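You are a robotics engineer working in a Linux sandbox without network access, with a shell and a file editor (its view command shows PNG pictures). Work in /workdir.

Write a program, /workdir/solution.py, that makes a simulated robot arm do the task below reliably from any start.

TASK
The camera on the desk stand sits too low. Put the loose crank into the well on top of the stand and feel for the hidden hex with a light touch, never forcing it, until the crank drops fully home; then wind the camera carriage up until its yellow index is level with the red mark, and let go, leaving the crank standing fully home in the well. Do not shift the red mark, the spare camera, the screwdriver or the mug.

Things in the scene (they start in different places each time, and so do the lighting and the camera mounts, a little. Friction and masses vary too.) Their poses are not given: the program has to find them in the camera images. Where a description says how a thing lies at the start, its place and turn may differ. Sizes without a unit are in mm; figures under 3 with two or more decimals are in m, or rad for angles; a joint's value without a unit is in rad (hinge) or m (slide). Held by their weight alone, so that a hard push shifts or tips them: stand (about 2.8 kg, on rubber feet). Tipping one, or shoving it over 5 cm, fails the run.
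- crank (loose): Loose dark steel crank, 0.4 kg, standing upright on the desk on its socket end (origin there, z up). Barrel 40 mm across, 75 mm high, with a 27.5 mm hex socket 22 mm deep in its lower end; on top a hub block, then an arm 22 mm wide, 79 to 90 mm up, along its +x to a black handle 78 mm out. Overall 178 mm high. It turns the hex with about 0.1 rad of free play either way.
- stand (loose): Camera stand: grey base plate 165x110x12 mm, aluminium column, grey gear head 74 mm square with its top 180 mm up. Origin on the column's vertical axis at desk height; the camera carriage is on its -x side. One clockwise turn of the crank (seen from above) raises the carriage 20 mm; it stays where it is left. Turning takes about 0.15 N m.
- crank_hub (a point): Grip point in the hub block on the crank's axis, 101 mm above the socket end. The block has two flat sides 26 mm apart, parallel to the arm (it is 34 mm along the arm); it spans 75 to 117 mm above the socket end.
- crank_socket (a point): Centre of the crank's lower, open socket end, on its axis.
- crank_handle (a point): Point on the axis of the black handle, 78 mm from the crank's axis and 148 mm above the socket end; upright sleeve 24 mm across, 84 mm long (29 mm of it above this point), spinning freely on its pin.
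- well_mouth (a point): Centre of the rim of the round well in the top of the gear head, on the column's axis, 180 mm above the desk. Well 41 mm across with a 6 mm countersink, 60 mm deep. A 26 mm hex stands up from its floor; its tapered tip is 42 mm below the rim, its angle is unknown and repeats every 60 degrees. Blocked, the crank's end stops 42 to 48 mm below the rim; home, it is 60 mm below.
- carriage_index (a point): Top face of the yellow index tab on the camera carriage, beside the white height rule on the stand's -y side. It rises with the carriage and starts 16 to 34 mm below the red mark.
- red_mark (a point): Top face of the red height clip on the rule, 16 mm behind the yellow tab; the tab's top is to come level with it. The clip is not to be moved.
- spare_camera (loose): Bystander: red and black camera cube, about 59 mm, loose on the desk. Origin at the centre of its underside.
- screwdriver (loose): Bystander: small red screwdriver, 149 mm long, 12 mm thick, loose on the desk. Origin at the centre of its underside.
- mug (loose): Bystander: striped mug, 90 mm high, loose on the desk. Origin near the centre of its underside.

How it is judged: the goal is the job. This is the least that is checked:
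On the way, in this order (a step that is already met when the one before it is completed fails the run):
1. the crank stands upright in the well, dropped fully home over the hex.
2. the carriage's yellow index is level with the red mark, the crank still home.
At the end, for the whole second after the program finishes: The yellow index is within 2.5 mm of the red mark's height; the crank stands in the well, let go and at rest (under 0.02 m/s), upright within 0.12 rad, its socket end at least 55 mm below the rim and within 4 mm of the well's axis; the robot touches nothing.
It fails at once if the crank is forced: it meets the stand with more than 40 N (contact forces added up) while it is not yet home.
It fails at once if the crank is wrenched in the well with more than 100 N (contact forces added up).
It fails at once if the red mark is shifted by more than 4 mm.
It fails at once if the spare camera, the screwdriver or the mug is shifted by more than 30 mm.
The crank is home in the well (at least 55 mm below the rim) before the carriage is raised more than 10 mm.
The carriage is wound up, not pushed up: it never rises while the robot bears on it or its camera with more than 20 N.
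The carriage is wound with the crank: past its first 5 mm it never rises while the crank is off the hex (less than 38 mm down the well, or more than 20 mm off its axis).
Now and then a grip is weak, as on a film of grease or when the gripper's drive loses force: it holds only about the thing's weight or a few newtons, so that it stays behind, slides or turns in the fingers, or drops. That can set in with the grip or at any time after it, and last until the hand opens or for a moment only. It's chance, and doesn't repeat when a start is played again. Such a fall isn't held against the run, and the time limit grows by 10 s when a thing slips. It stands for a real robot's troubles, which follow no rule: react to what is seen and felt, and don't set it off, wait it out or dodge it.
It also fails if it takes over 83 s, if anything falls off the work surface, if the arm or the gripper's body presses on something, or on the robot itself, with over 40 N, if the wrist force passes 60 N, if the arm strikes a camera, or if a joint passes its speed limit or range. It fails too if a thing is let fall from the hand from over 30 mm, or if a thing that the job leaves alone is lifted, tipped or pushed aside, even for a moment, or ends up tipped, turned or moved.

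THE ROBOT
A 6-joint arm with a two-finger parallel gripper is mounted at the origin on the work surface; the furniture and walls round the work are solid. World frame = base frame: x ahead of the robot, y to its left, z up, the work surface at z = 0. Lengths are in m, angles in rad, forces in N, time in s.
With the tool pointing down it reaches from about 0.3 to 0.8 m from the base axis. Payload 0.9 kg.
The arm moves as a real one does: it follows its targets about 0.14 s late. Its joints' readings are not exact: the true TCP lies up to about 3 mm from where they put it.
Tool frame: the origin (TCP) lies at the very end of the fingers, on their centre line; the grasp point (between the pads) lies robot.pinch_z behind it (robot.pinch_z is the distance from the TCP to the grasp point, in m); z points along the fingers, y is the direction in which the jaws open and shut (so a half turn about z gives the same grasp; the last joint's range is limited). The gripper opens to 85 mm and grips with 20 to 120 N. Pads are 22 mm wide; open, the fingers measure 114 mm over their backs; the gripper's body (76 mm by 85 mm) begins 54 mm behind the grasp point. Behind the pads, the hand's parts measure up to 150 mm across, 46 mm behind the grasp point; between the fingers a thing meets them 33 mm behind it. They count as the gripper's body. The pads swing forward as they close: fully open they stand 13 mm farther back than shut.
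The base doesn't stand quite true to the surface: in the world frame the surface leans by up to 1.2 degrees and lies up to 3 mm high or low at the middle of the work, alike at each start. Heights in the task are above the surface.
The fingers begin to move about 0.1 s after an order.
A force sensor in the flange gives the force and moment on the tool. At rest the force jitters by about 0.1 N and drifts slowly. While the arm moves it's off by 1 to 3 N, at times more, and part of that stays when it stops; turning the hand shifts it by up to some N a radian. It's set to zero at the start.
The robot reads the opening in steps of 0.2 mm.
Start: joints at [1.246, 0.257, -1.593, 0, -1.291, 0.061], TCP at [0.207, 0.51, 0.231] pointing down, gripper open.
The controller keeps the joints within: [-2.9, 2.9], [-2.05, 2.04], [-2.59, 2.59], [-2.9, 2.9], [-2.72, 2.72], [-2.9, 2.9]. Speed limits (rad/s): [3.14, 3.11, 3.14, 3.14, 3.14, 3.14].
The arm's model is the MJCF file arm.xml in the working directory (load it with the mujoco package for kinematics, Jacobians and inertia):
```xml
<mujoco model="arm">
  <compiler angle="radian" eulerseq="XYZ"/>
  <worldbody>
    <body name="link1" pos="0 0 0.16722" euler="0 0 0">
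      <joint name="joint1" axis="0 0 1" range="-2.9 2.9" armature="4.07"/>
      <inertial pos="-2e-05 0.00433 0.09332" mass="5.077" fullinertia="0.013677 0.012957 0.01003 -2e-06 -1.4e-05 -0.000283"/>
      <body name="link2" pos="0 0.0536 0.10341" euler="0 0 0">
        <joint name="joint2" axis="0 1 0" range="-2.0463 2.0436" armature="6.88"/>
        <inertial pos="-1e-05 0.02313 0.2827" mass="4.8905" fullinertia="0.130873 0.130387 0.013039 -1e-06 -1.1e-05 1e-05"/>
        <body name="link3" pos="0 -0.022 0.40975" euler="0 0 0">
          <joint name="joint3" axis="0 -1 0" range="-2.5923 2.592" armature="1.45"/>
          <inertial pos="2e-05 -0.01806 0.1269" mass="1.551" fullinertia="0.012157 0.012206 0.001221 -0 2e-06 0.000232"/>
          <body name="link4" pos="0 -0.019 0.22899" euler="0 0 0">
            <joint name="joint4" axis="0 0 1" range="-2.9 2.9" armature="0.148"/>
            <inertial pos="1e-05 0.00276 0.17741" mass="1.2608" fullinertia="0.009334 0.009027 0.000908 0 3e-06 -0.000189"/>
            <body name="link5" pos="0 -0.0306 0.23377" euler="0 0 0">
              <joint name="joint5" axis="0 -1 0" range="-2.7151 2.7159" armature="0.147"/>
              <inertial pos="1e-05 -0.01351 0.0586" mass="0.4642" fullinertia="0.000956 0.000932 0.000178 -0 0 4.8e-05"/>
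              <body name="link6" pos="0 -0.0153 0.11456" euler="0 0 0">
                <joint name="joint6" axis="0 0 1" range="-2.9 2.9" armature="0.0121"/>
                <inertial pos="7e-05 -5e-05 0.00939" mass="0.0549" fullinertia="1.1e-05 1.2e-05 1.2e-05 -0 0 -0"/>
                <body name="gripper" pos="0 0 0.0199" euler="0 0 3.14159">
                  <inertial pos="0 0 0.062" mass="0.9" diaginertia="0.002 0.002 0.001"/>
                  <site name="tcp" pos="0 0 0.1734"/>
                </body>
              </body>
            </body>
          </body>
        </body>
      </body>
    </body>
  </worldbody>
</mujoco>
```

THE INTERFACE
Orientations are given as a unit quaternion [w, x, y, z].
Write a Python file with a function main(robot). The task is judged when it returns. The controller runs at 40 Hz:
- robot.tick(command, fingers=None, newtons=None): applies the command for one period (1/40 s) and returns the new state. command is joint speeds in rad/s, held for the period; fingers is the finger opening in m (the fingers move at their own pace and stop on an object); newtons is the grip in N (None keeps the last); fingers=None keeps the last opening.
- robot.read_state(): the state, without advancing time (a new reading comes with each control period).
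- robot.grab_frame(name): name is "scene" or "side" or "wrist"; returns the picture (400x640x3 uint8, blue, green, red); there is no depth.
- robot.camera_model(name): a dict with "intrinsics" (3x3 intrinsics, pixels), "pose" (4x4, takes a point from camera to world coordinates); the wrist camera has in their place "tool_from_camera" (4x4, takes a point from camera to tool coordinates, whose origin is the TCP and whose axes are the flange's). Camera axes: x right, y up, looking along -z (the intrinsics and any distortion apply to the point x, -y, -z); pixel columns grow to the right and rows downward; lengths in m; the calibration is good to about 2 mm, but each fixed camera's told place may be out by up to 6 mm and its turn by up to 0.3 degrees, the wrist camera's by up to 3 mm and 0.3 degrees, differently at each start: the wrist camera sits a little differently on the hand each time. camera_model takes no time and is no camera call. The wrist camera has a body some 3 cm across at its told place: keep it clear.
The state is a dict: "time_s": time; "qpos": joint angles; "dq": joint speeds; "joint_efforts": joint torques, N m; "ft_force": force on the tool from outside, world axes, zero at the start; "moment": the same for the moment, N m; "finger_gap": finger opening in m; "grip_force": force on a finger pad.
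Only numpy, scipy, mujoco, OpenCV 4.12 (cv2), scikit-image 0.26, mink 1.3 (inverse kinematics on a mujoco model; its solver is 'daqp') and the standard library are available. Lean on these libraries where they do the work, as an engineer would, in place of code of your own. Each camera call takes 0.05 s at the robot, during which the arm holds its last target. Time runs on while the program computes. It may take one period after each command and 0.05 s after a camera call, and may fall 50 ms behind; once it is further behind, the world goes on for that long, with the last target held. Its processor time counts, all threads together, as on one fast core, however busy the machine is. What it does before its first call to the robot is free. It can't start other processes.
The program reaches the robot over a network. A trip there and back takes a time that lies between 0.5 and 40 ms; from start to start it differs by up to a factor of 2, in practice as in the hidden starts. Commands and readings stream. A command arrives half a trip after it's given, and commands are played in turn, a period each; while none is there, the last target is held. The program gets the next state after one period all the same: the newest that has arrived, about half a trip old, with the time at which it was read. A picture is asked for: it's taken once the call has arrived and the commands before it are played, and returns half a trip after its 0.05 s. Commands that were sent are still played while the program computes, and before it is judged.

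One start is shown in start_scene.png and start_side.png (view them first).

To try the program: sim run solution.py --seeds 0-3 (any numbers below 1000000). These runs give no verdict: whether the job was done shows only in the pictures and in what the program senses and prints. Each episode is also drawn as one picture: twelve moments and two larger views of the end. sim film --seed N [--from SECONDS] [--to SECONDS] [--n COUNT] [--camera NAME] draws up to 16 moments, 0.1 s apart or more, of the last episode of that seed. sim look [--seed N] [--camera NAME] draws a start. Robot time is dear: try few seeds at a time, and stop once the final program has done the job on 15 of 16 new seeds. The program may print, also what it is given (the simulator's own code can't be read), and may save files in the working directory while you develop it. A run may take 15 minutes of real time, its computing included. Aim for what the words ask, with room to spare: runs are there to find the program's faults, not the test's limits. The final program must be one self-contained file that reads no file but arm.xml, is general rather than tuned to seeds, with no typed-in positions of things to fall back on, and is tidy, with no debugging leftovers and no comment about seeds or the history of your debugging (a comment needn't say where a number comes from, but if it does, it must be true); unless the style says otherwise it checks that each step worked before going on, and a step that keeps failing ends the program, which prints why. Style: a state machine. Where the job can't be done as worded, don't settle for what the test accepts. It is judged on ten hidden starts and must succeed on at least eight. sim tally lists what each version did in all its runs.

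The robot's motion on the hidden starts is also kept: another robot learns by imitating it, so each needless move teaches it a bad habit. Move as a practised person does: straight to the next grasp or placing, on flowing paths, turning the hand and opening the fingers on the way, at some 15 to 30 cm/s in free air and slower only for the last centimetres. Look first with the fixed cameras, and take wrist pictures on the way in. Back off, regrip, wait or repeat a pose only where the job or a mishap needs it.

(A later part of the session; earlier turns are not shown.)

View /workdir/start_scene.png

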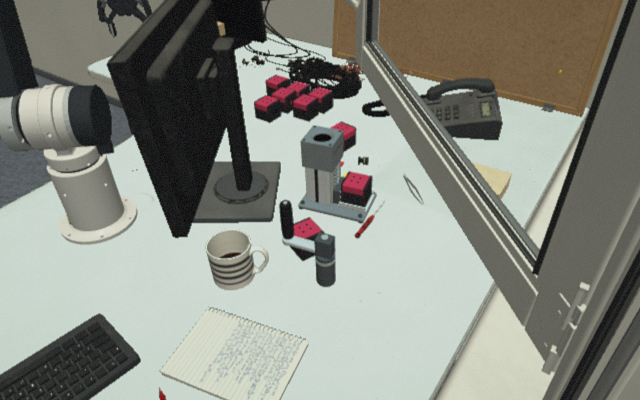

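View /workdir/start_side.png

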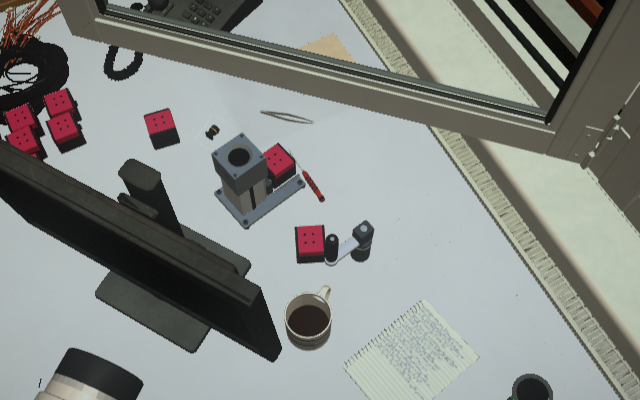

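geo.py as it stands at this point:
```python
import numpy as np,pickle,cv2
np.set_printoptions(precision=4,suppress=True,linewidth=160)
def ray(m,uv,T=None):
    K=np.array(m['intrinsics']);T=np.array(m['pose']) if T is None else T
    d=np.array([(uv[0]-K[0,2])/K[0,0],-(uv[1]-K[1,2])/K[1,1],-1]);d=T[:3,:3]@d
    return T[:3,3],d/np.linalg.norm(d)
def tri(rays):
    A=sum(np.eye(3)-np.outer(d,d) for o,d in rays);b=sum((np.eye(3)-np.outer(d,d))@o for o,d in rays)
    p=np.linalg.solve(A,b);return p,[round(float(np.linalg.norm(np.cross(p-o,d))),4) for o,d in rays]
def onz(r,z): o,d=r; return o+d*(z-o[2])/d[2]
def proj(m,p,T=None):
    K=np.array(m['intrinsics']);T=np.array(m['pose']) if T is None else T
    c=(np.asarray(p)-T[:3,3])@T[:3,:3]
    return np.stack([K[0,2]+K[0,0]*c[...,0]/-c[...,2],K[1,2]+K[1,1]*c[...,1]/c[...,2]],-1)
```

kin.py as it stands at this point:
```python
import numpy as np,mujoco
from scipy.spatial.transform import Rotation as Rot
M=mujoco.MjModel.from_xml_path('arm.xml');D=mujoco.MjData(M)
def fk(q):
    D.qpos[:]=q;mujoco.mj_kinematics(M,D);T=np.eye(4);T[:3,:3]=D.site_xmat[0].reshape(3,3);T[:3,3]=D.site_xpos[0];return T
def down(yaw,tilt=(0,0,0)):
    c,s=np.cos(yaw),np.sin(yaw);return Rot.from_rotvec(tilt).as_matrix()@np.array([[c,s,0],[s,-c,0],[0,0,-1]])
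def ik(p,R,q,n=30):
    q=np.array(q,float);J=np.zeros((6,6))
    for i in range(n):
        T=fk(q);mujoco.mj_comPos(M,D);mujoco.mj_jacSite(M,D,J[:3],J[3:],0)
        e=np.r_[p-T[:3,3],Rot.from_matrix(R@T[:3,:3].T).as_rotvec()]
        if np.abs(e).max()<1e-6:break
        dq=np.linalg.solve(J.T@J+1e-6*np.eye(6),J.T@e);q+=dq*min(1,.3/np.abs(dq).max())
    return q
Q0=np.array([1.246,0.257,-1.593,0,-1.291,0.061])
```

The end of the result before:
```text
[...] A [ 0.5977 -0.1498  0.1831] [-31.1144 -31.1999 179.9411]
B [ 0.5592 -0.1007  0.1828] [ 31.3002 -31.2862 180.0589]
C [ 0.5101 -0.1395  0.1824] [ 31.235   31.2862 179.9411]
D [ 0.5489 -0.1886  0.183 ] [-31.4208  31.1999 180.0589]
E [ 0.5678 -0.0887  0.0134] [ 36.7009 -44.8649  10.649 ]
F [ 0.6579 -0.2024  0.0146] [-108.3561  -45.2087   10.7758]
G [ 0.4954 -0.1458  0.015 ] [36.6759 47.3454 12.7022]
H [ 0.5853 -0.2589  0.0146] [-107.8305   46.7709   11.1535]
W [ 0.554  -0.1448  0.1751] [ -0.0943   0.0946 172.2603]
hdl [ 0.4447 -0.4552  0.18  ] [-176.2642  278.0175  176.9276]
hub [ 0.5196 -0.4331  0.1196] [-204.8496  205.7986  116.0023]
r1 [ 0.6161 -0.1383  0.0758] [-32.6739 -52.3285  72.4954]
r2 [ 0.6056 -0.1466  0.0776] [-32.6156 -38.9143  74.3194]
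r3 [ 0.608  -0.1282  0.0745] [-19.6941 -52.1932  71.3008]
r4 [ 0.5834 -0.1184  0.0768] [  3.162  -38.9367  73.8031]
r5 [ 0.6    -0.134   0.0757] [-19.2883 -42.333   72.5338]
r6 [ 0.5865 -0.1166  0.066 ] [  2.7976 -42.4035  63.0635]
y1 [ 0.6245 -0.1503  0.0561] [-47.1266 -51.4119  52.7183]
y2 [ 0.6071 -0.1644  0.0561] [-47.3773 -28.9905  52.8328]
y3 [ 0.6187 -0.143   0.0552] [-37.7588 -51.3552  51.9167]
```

```bash
cd /workdir; cat > probe3.py <<'E'
import numpy as np, pickle, os
E
cat kin.py >> probe3.py; cat >> probe3.py <<'E'
def main(robot):
    np.set_printoptions(precision=4,suppress=True)
    q=np.array(robot.read_state()['qpos']);log=[];pics=[]
    cm={n:robot.camera_model(n) for n in ('scene','side','wrist')}
    cur=[fk(q)[:3,3].copy(),1.185,0.]
    Rr=lambda y,ph: down(y)@Rot.from_rotvec([0,ph,0]).as_matrix()
    tag=['']
    def step(p,y,ph):
        nonlocal q
        qn=ik(p,Rr(y,ph),q,4);s=robot.tick((qn-q)*40,0.0);q=qn;log.append((q.copy(),s,tag[0]));return s
    def go(p,yaw,ph=0.,v=.25):
        p=np.array(p);p0,y0,h0=cur;T=max(np.linalg.norm(p-p0)/v*1.5,abs(yaw-y0)/1.2*1.5,.5);n=int(T*40);tag[0]='go'
        for i in range(1,n+9):
            u=min(i/n,1);u=u*u*(3-2*u)
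            s=step(p0+(p-p0)*u,y0+(yaw-y0)*u,h0+(ph-h0)*u)
            if np.linalg.norm(s['ft_force'])>30: print('bump',fk(q)[:3,3]);raise RuntimeError
        cur[:]=[p,yaw,ph]
    def touch(d,L,v,name):
        d=np.array(d);f0=np.mean([l[1]['ft_force'] for l in log[-4:]],0);p=cur[0].copy();tag[0]=name;p0=p.copy()
        for i in range(int(L/v*40)):
            p=p+d*v/40;s=step(p,*cur[1:])
            if -(s['ft_force']-f0)@d>4:break
        for i in range(14): s=step(p,*cur[1:])
        print(name,'moved',np.linalg.norm(p-p0),fk(s['qpos'])[:3,3],p,s['ft_force']-f0);cur[0]=p
    try:
        go((.33,.42,.02),.6);touch((0,0,-1),.03,.008,'d1');go((.40,.45,.2),.3)
        go((.60,.15,.25),-.246)
        go((.70,-.02,.2),-.246,.6);touch((.97,-.243,0),.06,.012,'rail')
        go((.69,-.02,.2),-.246,.6);go((.71,-.02,.30),-.246,.6);touch((.97,-.243,0),.08,.012,'glass')
        go((.62,-.02,.26),-.246,0)
        go((.47,.02,.2),-.246);go((.48,.03,.02),-.246);touch((0,0,-1),.03,.008,'d2');go((.48,.03,.25),-.246)
        go((.40,-.30,.25),-.246);go((.28,-.32,.15),-.8);go((.28,-.32,.02),-.8);touch((0,0,-1),.03,.008,'d3');go((.28,-.32,.25),-.8)
        go((.45,-.56,.22),-2.5);go((.45,-.56,.02),-2.5);touch((0,0,-1),.03,.008,'d4');go((.45,-.56,.05),-2.5)
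    finally:
        pickle.dump(dict(cm=cm,log=log,pics=pics),open('data/t.pkl','wb'))
E
python -c "
from geo import *
from kin import *
d=pickle.load(open('data/s0.pkl','rb'));im=d['side'][0].copy();im2=d['scene'][0].copy()
for p in [(.33,.42,0),(.48,.03,0),(.28,-.32,0),(.45,-.56,0)]:
  cv2.circle(im,tuple(proj(d['side'][1],p).astype(int)),5,(0,255,0),2);cv2.circle(im2,tuple(proj(d['scene'][1],p).astype(int)),5,(0,255,0),2)
cv2.imwrite('m.png',np.hstack([im,im2]))
print(down(-.246)@Rot.from_rotvec([0,.6,0]).as_matrix())
"
```

View /workdir/m.png

```text
[[ 0.8005 -0.2435  0.5476]
 [-0.201  -0.9699 -0.1375]
 [ 0.5646  0.     -0.8253]]
```

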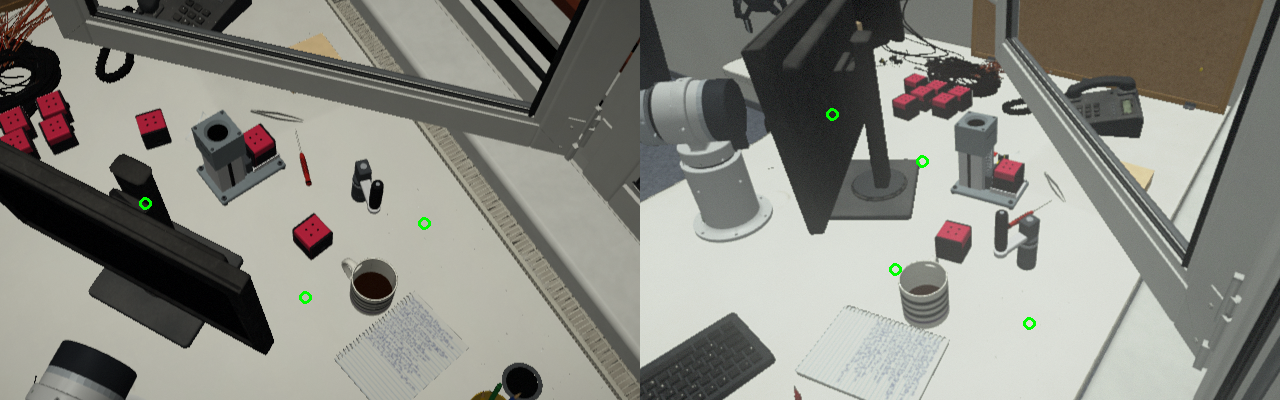

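```bash
cd /workdir; cat > clear.py <<'E'
from geo import *
from kin import *
def boxd(P,c,ax,h):
    l=np.abs((P-c)@ax.T)-h;return np.linalg.norm(np.maximum(l,0),axis=-1)+np.minimum(l.max(-1),0)
a0=np.array([.125,-.262]);u=np.array([.455,.890]);u/=np.linalg.norm(u);n=np.array([u[1],-u[0]]);ax=np.array([[*u,0],[*n,0],[0,0,1]])
BOX=dict(mon=(np.r_[a0+u*.28,.28],ax,np.array([.285,.018,.183])),bump=(np.r_[a0+u*.28+n*.03,.28],ax,np.array([.22,.02,.14])),post=(np.array([.335,-.058,.2]),ax,np.array([.04,.03,.19])))
SN=np.array([np.cos(-.246),np.sin(-.246),0]);SD=SN@[.674,-.25,0]
def spheres(q,gap=.05):
    T=fk(q);X=D.xpos;S=[]
    for a,b,r,nm in [(2,3,.055,'upper'),(3,4,.04,'fore'),(4,5,.04,'fore2'),(5,6,.042,'wrist')]:
        S+=[(X[a]+(X[b]-X[a])*t,r,nm) for t in np.linspace(0,1,10)]
    f=lambda p:T[:3,:3]@p+T[:3,3]
    S+=[(f([0,0,z]),.04,'body') for z in (-.11,-.14,-.17)]+[(f([.067,-.013,-.142]),.017,'cam')]
    S+=[(f([0,s*.055,-.068]),.018,'knuckle') for s in (1,-1)]+[(f([0,s*(gap/2+.005),-.01]),.011,'tip') for s in (1,-1)]
    return S
def clearance(q):
    S=spheres(q);P=np.array([s[0] for s in S]);r=np.array([s[1] for s in S]);o={}
    for k,b in BOX.items():
        dd=boxd(P,*b)-r;i=dd.argmin();o[k]=(round(float(dd[i]),3),S[i][2])
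    dd=np.hypot(np.maximum(SD-P@SN,0),np.maximum(.165-P[:,2],0))-r;i=dd.argmin();o['sash']=(round(float(dd[i]),3),S[i][2])
    return o
if __name__=='__main__':
    d=pickle.load(open('data/x2.pkl','rb'));m=d['cm']['wrist']
    W={t:(im,fk(s1['qpos'])@np.array(m['tool_from_camera'])) for t,n,im,s0,s1 in d['pics'] if n=='wrist'}
    print(tri([ray(m,(499,214),W['a'][1]),ray(m,(382,257),W['b'][1])]),a0+u*.565)
    for p in [(.33,.42,0),(.53,.08,0),(.28,-.32,0),(.45,-.56,0),(.35,-.39,.083),(.33,-.33,.083),(.38,-.3,.083),(.45,-.33,.083),(.52,-.43,.083),(.56,-.33,.083),(.55,-.14,.2),(.45,-.1,.2),(.42,-.1,.25),(.45,.35,.23),(.5,.25,.23),(.55,.15,.23),(.6,0,.23),(.65,-.1,0),(.55,-.35,0),(.35,-.5,0),(.5,.45,0)]:
        q=ik(np.array(p),down(-.3),Q0,100);print(p,clearance(q))
E
python clear.py
```

```text
(array([0.41  , 0.2131, 0.1066]), [0.0007, 0.0007]) [0.3822 0.2411]
(0.33, 0.42, 0) {'mon': (0.115, 'knuckle'), 'bump': (0.169, 'fore2'), 'post': (0.274, 'upper'), 'sash': (0.413, 'cam')}
(0.53, 0.08, 0) {'mon': (-0.013, 'fore'), 'bump': (-0.008, 'fore2'), 'post': (0.086, 'fore2'), 'sash': (0.137, 'cam')}
(0.28, -0.32, 0) {'mon': (-0.012, 'fore'), 'bump': (-0.01, 'fore2'), 'post': (0.117, 'fore2'), 'sash': (0.281, 'cam')}
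(0.45, -0.56, 0) {'mon': (-0.051, 'upper'), 'bump': (-0.014, 'upper'), 'post': (0.089, 'upper'), 'sash': (0.061, 'cam')}
(0.35, -0.39, 0.083) {'mon': (0.052, 'fore'), 'bump': (0.067, 'fore2'), 'post': (0.157, 'fore2'), 'sash': (0.196, 'cam')}
(0.33, -0.33, 0.083) {'mon': (0.029, 'fore2'), 'bump': (0.042, 'fore2'), 'post': (0.128, 'fore2'), 'sash': (0.23, 'cam')}
(0.38, -0.3, 0.083) {'mon': (0.041, 'fore'), 'bump': (0.055, 'fore2'), 'post': (0.096, 'fore2'), 'sash': (0.188, 'cam')}
(0.45, -0.33, 0.083) {'mon': (0.057, 'upper'), 'bump': (0.087, 'fore'), 'post': (0.107, 'fore2'), 'sash': (0.113, 'cam')}
(0.52, -0.43, 0.083) {'mon': (-0.012, 'upper'), 'bump': (0.036, 'upper'), 'post': (0.105, 'upper'), 'sash': (0.021, 'cam')}
(0.56, -0.33, 0.083) {'mon': (0.006, 'upper'), 'bump': (0.054, 'upper'), 'post': (0.105, 'fore'), 'sash': (0.006, 'cam')}
(0.55, -0.14, 0.2) {'mon': (0.101, 'upper'), 'bump': (0.131, 'fore'), 'post': (0.135, 'fore2'), 'sash': (0.062, 'cam')}
(0.45, -0.1, 0.2) {'mon': (0.074, 'fore2'), 'bump': (0.102, 'fore2'), 'post': (0.05, 'wrist'), 'sash': (0.169, 'cam')}
(0.42, -0.1, 0.25) {'mon': (0.096, 'fore2'), 'bump': (0.099, 'wrist'), 'post': (0.025, 'body'), 'sash': (0.198, 'cam')}
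(0.45, 0.35, 0.23) {'mon': (0.056, 'knuckle'), 'bump': (0.121, 'knuckle'), 'post': (0.265, 'upper'), 'sash': (0.279, 'cam')}
(0.5, 0.25, 0.23) {'mon': (0.059, 'fore2'), 'bump': (0.076, 'knuckle'), 'post': (0.237, 'knuckle'), 'sash': (0.206, 'cam')}
(0.55, 0.15, 0.23) {'mon': (0.084, 'fore2'), 'bump': (0.111, 'wrist'), 'post': (0.186, 'knuckle'), 'sash': (0.133, 'cam')}
(0.6, 0, 0.23) {'mon': (0.103, 'upper'), 'bump': (0.139, 'fore2'), 'post': (0.168, 'fore2'), 'sash': (0.048, 'cam')}
(0.65, -0.1, 0) {'mon': (-0.006, 'upper'), 'bump': (0.042, 'upper'), 'post': (0.052, 'fore'), 'sash': (0.006, 'cam')}
(0.55, -0.35, 0) {'mon': (-0.024, 'upper'), 'bump': (0.023, 'upper'), 'post': (0.082, 'fore'), 'sash': (0.019, 'cam')}
(0.35, -0.5, 0) {'mon': (-0.002, 'upper'), 'bump': (0.046, 'upper'), 'post': (0.128, 'upper'), 'sash': (0.17, 'cam')}
(0.5, 0.45, 0) {'mon': (0.058, 'fore'), 'bump': (0.121, 'fore'), 'post': (0.233, 'upper'), 'sash': (0.256, 'cam')}
```

```bash
cd /workdir; cat > ov.py <<'E'
from geo import *
from kin import *
import itertools
d=pickle.load(open('data/x2.pkl','rb'))
I=[]
for t,n,im,s0,s1 in d['pics']:
    if (t,n) in (('c','scene'),('g','scene'),('f','side'),('g','side'),('a','scene'),('f','scene')):
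        fk(s1['qpos']);R=D.xmat[2].reshape(3,3);o=D.xpos[2]
        y0=0 if n=='scene' else 160
        g=cv2.resize((255*(im[y0:y0+240,:200]/255.)**.5).astype(np.uint8),None,fx=3,fy=3,interpolation=cv2.INTER_CUBIC)
        C=np.array(list(itertools.product((-.04,.04),(.0,.06),(.07,.34))))
        x=(proj(d['cm'][n],C@R.T+o)-[0,y0])*3+1
        for i in range(8):
            for b in (1,2,4):
                if not i&b: cv2.line(g,tuple(x[i].astype(int)),tuple(x[i|b].astype(int)),(0,255,0) if not (i&2) else (0,255,255),1)
        I.append(g)
cv2.imwrite('m.png',np.vstack([np.hstack(I[:3]),np.hstack(I[3:])]))
E
python ov.py
```

View /workdir/m.png

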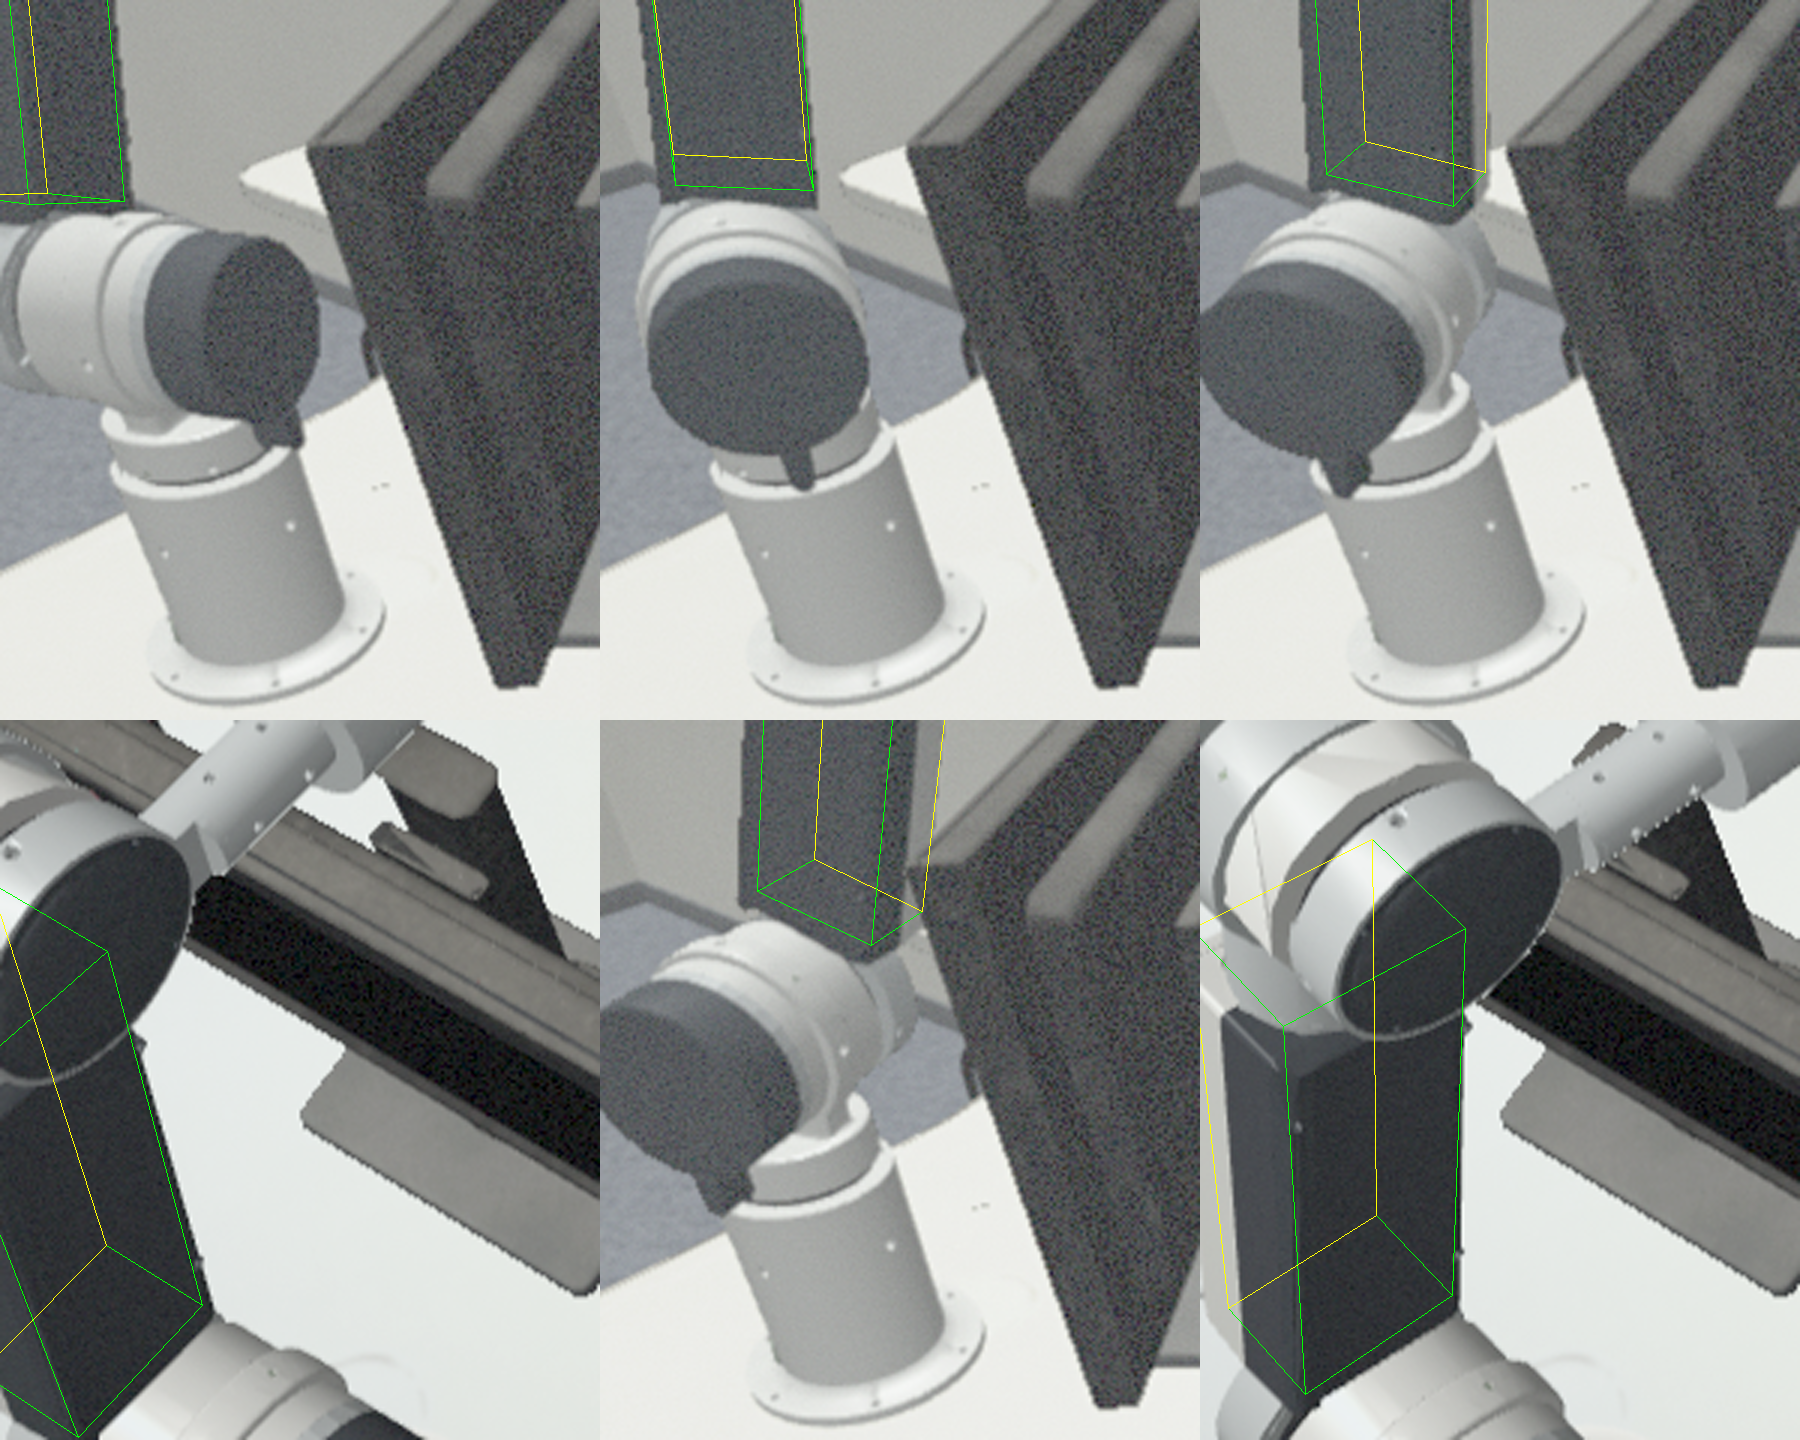

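```bash
cd /workdir; python - <<'E'
s=open('probe3.py').read()
a=s.index("        go((.47,.02,.2)");b=s.index("    finally")
s=s[:a]+'''        go((.46,-.40,.25),-1.8);go((.46,-.54,.17),-2.3)
        p=cur[0].copy();H=[];tag[0]='arm'
        for i in range(440):
            p=p+[0,0,-.016/40];s=step(p,*cur[1:]);D.qpos[:]=s['qpos'];D.qvel[:]=0;mujoco.mj_forward(M,D)
            H.append((s['joint_efforts']-D.qfrc_bias)[1])
            if i>50 and abs(H[-1]-np.mean(H[-30:-10]))>2.5:break
            if p[2]<.012:break
        print('arm',p,fk(s['qpos'])[:3,3],np.array(H[::10]),np.array(H[-10:]));cur[0]=p
        go((.46,-.54,.2),-2.3);go((.30,-.55,.15),-2.3)
'''+s[b:]
open('probe3.py','w').write(s)
E
sim run probe3.py --seeds 0;  python -c "
from geo import *
from kin import *
d=pickle.load(open('data/t.pkl','rb'))
for nm in ('d1','rail','glass'):
  L=[l for l in d['log'] if l[2]==nm]
  print(nm)
  for q,s,t in L[-26:]: print(round(s['time_s'],3),fk(q)[:3,3]*1e3,fk(s['qpos'])[:3,3]*1000,s['ft_force'],s['moment'])
"
```

```text
seed 0: stopped at 26.40 s: the arm or the gripper's body pressed on something with over 40 N (arm upper on monitor_right_c0) (26.4 s)
  peaks (forces smoothed over 0.04 s; joint_speed as a share of its limit): {'wrist_N': 17.96, 'joint_speed': 0.34}
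  printed:
    d1 moved 0.02219999999999999 [ 0.3303  0.4204 -0.0006] [ 0.33    0.42   -0.0022] [-1.7151 -2.8698 12.6498]
    rail moved 0.03209918143956752 [ 0.7299 -0.0274  0.2005] [ 0.7311 -0.0278  0.2   ] [-14.892    3.5144   8.6346]
    glass moved 0.07979796507406504 [ 0.7876 -0.0394  0.3007] [ 0.7874 -0.0394  0.3   ] [-0.3235  1.0238  0.089 ]
seed 0 drawn, picture: /workdir/pics/film_8_0.png
1 run
d1
4.25 [330. 420.   0.] [330.3179 420.3946   1.4785] [ 5.4566 -2.4525  0.4175] [-0.0792 -0.1844 -0.0437]
4.275 [330.  420.   -0.2] [330.3219 420.3859   1.2796] [ 5.4306 -2.4472  0.281 ] [-0.0844 -0.1785 -0.0361]
4.3 [330.  420.   -0.4] [330.3326 420.4046   1.0983] [ 5.4003 -2.4728 -0.006 ] [-0.0851 -0.1808 -0.0422]
4.325 [330.  420.   -0.6] [330.3281 420.4133   0.8923] [ 4.8472 -2.4413 -0.4044] [-0.0875 -0.1646 -0.0388]
4.35 [330.  420.   -0.8] [330.3273 420.3958   0.6933] [ 4.9133 -2.8236 -0.4055] [-0.0989 -0.16   -0.0359]
4.375 [330. 420.  -1.] [330.3372 420.4039   0.4969] [ 4.8646 -2.4758 -0.2433] [-0.099  -0.1599 -0.04  ]
4.4 [330.  420.   -1.2] [330.3276 420.4073   0.2931] [ 4.522  -2.5213 -0.2183] [-0.0972 -0.1637 -0.0338]
4.425 [330.  420.   -1.4] [330.328  420.398    0.0894] [ 4.7998 -2.3994 -0.2578] [-0.0871 -0.1712 -0.0352]
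4.45 [330.  420.   -1.6] [330.3235 420.3979  -0.1121] [ 5.0822 -2.451  -0.3775] [-0.0948 -0.1638 -0.0414]
4.475 [330.  420.   -1.8] [330.3377 420.4013  -0.3107] [ 5.1932 -2.2549 -0.1484] [-0.0926 -0.1715 -0.0421]
4.5 [330. 420.  -2.] [330.3368 420.4057  -0.491 ] [ 5.0027 -3.2174  3.2258] [-0.1871 -0.1539 -0.0417]
4.525 [330.  420.   -2.2] [330.339  420.3978  -0.5533] [ 3.9225 -4.1008 10.2665] [-0.4051  0.0105 -0.0354]
4.55 [330.  420.   -2.2] [330.347  420.4069  -0.5669] [ 3.7376 -4.3877 11.9356] [-0.4322  0.0585 -0.0418]
4.575 [330.  420.   -2.2] [330.3381 420.4111  -0.5601] [ 3.6389 -4.477  11.6669] [-0.4339  0.0598 -0.0355]
4.6 [330.  420.   -2.2] [330.3331 420.4108  -0.5604] [ 3.7736 -4.3801 11.7208] [-0.4401  0.0683 -0.0272]
4.625 [330.  420.   -2.2] [330.3434 420.39    -0.5608] [ 3.5077 -4.6121 11.704 ] [-0.4319  0.0615 -0.0318]
4.65 [330.  420.   -2.2] [330.3272 420.4007  -0.5762] [ 3.5866 -4.6088 11.9897] [-0.494   0.113  -0.0394]
4.675 [330.  420.   -2.2] [330.3423 420.4144  -0.5567] [ 3.2086 -4.8524 12.0192] [-0.5357  0.1488 -0.0365]
4.7 [330.  420.   -2.2] [330.3448 420.3947  -0.5678] [ 3.1519 -4.7797 12.2907] [-0.5284  0.1508 -0.0301]
4.725 [330.  420.   -2.2] [330.3377 420.403   -0.5696] [ 3.4262 -4.9367 12.1249] [-0.5309  0.1441 -0.0344]
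4.75 [330.  420.   -2.2] [330.353  420.4186  -0.5524] [ 3.3006 -5.1547 12.4946] [-0.5253  0.1469 -0.0419]
4.775 [330.  420.   -2.2] [330.3484 420.4048  -0.5667] [ 3.1512 -5.1132 12.2725] [-0.5279  0.1487 -0.0407]
4.8 [330.  420.   -2.2] [330.3464 420.4183  -0.5526] [ 3.3876 -4.8821 12.1349] [-0.5319  0.1431 -0.0366]
4.825 [330.  420.   -2.2] [330.346  420.4219  -0.553 ] [ 3.0806 -4.9359 12.1653] [-0.5313  0.1371 -0.0364]
4.85 [330.  420.   -2.2] [330.3406 420.4163  -0.5608] [ 3.2776 -5.1792 12.1492] [-0.5356  0.1504 -0.0398]
4.875 [330.  420.   -2.2] [330.337  420.407   -0.5647] [ 3.2379 -5.0474 12.2114] [-0.5396  0.1374 -0.0365]
rail
12.525 [727.936  -26.9984 199.9999] [726.7492 -26.592  200.6986] [ 6.6846 -9.6015  5.4665] [-0.1461  0.0571 -0.2587]
12.55 [728.227  -27.0713 199.9999] [727.0389 -26.6617 200.7141] [ 6.7893 -9.6382  5.8746] [-0.1443  0.0657 -0.249 ]
12.575 [728.518  -27.1442 199.9999] [727.3275 -26.7151 200.6987] [ 6.7817 -9.4843  5.8016] [-0.1438  0.0588 -0.2454]
12.6 [728.809  -27.2171 199.9999] [727.6074 -26.8139 200.6724] [ 7.1122 -9.5123  5.7727] [-0.1469  0.0511 -0.2534]
12.625 [729.1    -27.29   199.9999] [727.9094 -26.8833 200.6974] [ 6.5701 -9.7055  5.4624] [-0.1461  0.0716 -0.2519]
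12.65 [729.391  -27.3629 199.9999] [728.2006 -26.9444 200.7135] [ 6.7546 -9.6383  5.6851] [-0.1456  0.069  -0.2449]
12.675 [729.682  -27.4358 199.9999] [728.4926 -27.0184 200.6979] [ 6.5262 -9.8821  5.3251] [-0.1483  0.0694 -0.2542]
12.7 [729.973  -27.5087 199.9999] [728.7912 -27.1008 200.7044] [ 6.674  -9.8218  5.4845] [-0.1506  0.0597 -0.2549]
12.725 [730.264  -27.5816 199.9999] [729.0724 -27.1774 200.7008] [ 6.5471 -9.6166  5.6879] [-0.1422  0.0625 -0.2461]
12.75 [730.555  -27.6545 199.9999] [729.3535 -27.2463 200.6953] [ 6.2546 -9.6847  5.9648] [-0.1365  0.0604 -0.2403]
12.775 [730.846  -27.7274 199.9999] [729.607  -27.3122 200.6754] [ 4.6729 -8.6601  6.1958] [-0.0491  0.3065 -0.2259]
12.8 [731.137  -27.8003 199.9999] [729.708  -27.3793 200.5763] [ 1.5084 -7.2169  9.2139] [ 0.0773  0.4533 -0.1617]
12.825 [731.137  -27.8003 199.9999] [729.7861 -27.3918 200.5256] [-1.6825 -6.7629 11.2613] [ 0.1207  0.7276 -0.1841]
12.85 [731.137  -27.8003 199.9999] [729.8356 -27.4024 200.5282] [-4.2137 -6.3003 12.5061] [ 0.1828  0.9456 -0.1681]
12.875 [731.137  -27.8003 199.9999] [729.8691 -27.4175 200.5149] [-5.8655 -5.7869 13.3505] [ 0.2246  1.1034 -0.1716]
12.9 [731.137  -27.8003 199.9999] [729.892  -27.4367 200.5052] [-6.9458 -5.5025 14.031 ] [ 0.2581  1.2179 -0.1645]
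12.925 [731.137  -27.8003 199.9999] [729.9092 -27.4253 200.5115] [-7.7362 -5.5733 14.2306] [ 0.2706  1.2946 -0.1747]
12.95 [731.137  -27.8003 199.9999] [729.9176 -27.4274 200.5009] [-8.2672 -5.5446 14.371 ] [ 0.2771  1.3322 -0.1688]
12.975 [731.137  -27.8003 199.9999] [729.9192 -27.4269 200.5129] [-8.199  -5.4486 14.3981] [ 0.2869  1.3611 -0.1677]
13.0 [731.137  -27.8003 199.9999] [729.9102 -27.437  200.495 ] [-8.1839 -5.5604 14.315 ] [ 0.2861  1.3651 -0.176 ]
13.025 [731.137  -27.8003 199.9999] [729.9192 -27.4257 200.5213] [-8.2514 -5.7538 14.2551] [ 0.2817  1.3737 -0.1785]
13.05 [731.137  -27.8003 199.9999] [729.9154 -27.4352 200.5143] [-8.2323 -5.6258 14.2942] [ 0.2798  1.3722 -0.1783]
13.075 [731.137  -27.8003 199.9999] [729.9167 -27.4355 200.5269] [-8.1164 -5.6076 14.0365] [ 0.2802  1.375  -0.1765]
13.1 [731.137  -27.8003 199.9999] [729.9167 -27.4302 200.5145] [-8.2154 -5.5638 14.072 ] [ 0.2838  1.3843 -0.1758]
13.125 [731.137  -27.8003 199.9999] [729.9242 -27.4331 200.5183] [-8.2219 -5.6381 14.3327] [ 0.2812  1.3799 -0.1891]
13.15 [731.137  -27.8003 199.9999] [729.9222 -27.4447 200.5263] [-8.0736 -5.6577 14.2833] [ 0.2725  1.3879 -0.1818]
glass
21.025 [784.2049 -38.5895 299.9999] [782.902  -38.1952 300.7488] [ 6.289  -9.5032  5.6727] [-0.1503  0.0647 -0.249 ]
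21.05 [784.4959 -38.6624 299.9999] [783.2004 -38.2731 300.7542] [ 6.1288 -9.9455  5.6496] [-0.1464  0.0768 -0.2533]
21.075 [784.7869 -38.7353 299.9999] [783.4813 -38.3554 300.7518] [ 6.6688 -9.8779  5.5994] [-0.1487  0.0721 -0.2528]
21.1 [785.0779 -38.8082 299.9999] [783.7788 -38.4277 300.7663] [ 6.4526 -9.7359  5.8635] [-0.1433  0.0677 -0.2572]
21.125 [785.3689 -38.8811 299.9999] [784.0584 -38.476  300.7437] [ 6.3371 -9.7911  5.6876] [-0.1475  0.0738 -0.2515]
21.15 [785.6599 -38.954  299.9999] [784.3557 -38.5687 300.7421] [ 6.6708 -9.7396  5.727 ] [-0.1476  0.0573 -0.2546]
21.175 [785.9509 -39.0269 299.9999] [784.6535 -38.6341 300.7414] [ 6.1355 -9.855   5.9575] [-0.1395  0.068  -0.2436]
21.2 [786.2419 -39.0998 299.9999] [784.9333 -38.7134 300.7587] [ 6.2802 -9.6836  6.1461] [-0.1436  0.0646 -0.245 ]
21.225 [786.5329 -39.1727 299.9999] [785.2267 -38.7949 300.7446] [ 6.8641 -9.9254  6.1025] [-0.141   0.0553 -0.249 ]
21.25 [786.8239 -39.2456 299.9999] [785.5195 -38.8552 300.7601] [ 6.6567 -9.8618  5.9694] [-0.1442  0.054  -0.2594]
21.275 [787.1149 -39.3185 299.9999] [785.8136 -38.9294 300.7524] [ 6.5459 -9.4424  5.9212] [-0.1417  0.067  -0.2462]
21.3 [787.4059 -39.3914 299.9999] [786.0961 -38.9813 300.7459] [ 6.041  -9.0684  5.512 ] [-0.1342  0.0796 -0.2407]
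21.325 [787.4059 -39.3914 299.9999] [786.3818 -39.0661 300.7403] [ 6.2719 -9.574   5.6247] [-0.1405  0.0736 -0.251 ]
21.35 [787.4059 -39.3914 299.9999] [786.6848 -39.1421 300.7569] [ 6.3159 -9.8355  6.0669] [-0.1428  0.0615 -0.251 ]
21.375 [787.4059 -39.3914 299.9999] [786.9571 -39.2154 300.7402] [ 6.3987 -9.6854  6.3523] [-0.1443  0.0528 -0.2474]
21.4 [787.4059 -39.3914 299.9999] [787.1728 -39.2747 300.7222] [ 6.7683 -9.4115  6.0242] [-0.1432  0.0429 -0.2445]
21.425 [787.4059 -39.3914 299.9999] [787.3347 -39.3261 300.6515] [ 6.9899 -9.248   5.74  ] [-0.1366  0.0548 -0.2359]
21.45 [787.4059 -39.3914 299.9999] [787.4342 -39.3765 300.6074] [ 6.7371 -9.4001  5.6052] [-0.1282  0.0639 -0.2419]
21.475 [787.4059 -39.3914 299.9999] [787.5053 -39.3836 300.5936] [ 6.4782 -9.334   5.6485] [-0.139   0.0682 -0.2444]
21.5 [787.4059 -39.3914 299.9999] [787.5367 -39.4021 300.5939] [ 6.4649 -9.321   5.3948] [-0.131   0.0675 -0.2359]
21.525 [787.4059 -39.3914 299.9999] [787.5559 -39.4007 300.597 ] [ 6.5657 -9.0864  5.4292] [-0.1369  0.0639 -0.2486]
21.55 [787.4059 -39.3914 299.9999] [787.56   -39.4015 300.5925] [ 6.2353 -9.1091  5.4415] [-0.142   0.0707 -0.2405]
21.575 [787.4059 -39.3914 299.9999] [787.5758 -39.3984 300.6345] [ 6.7282 -9.3021  5.3919] [-0.1387  0.0666 -0.2432]
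21.6 [787.4059 -39.3914 299.9999] [787.5897 -39.3991 300.6754] [ 6.8366 -9.5615  5.4978] [-0.1409  0.0689 -0.2434]
21.625 [787.4059 -39.3914 299.9999] [787.5953 -39.4001 300.6525] [ 6.5511 -9.4574  5.3099] [-0.1399  0.074  -0.2408]
21.65 [787.4059 -39.3914 299.9999] [787.5842 -39.4039 300.666 ] [ 6.6629 -9.1549  5.3857] [-0.1375  0.0791 -0.2405]
```

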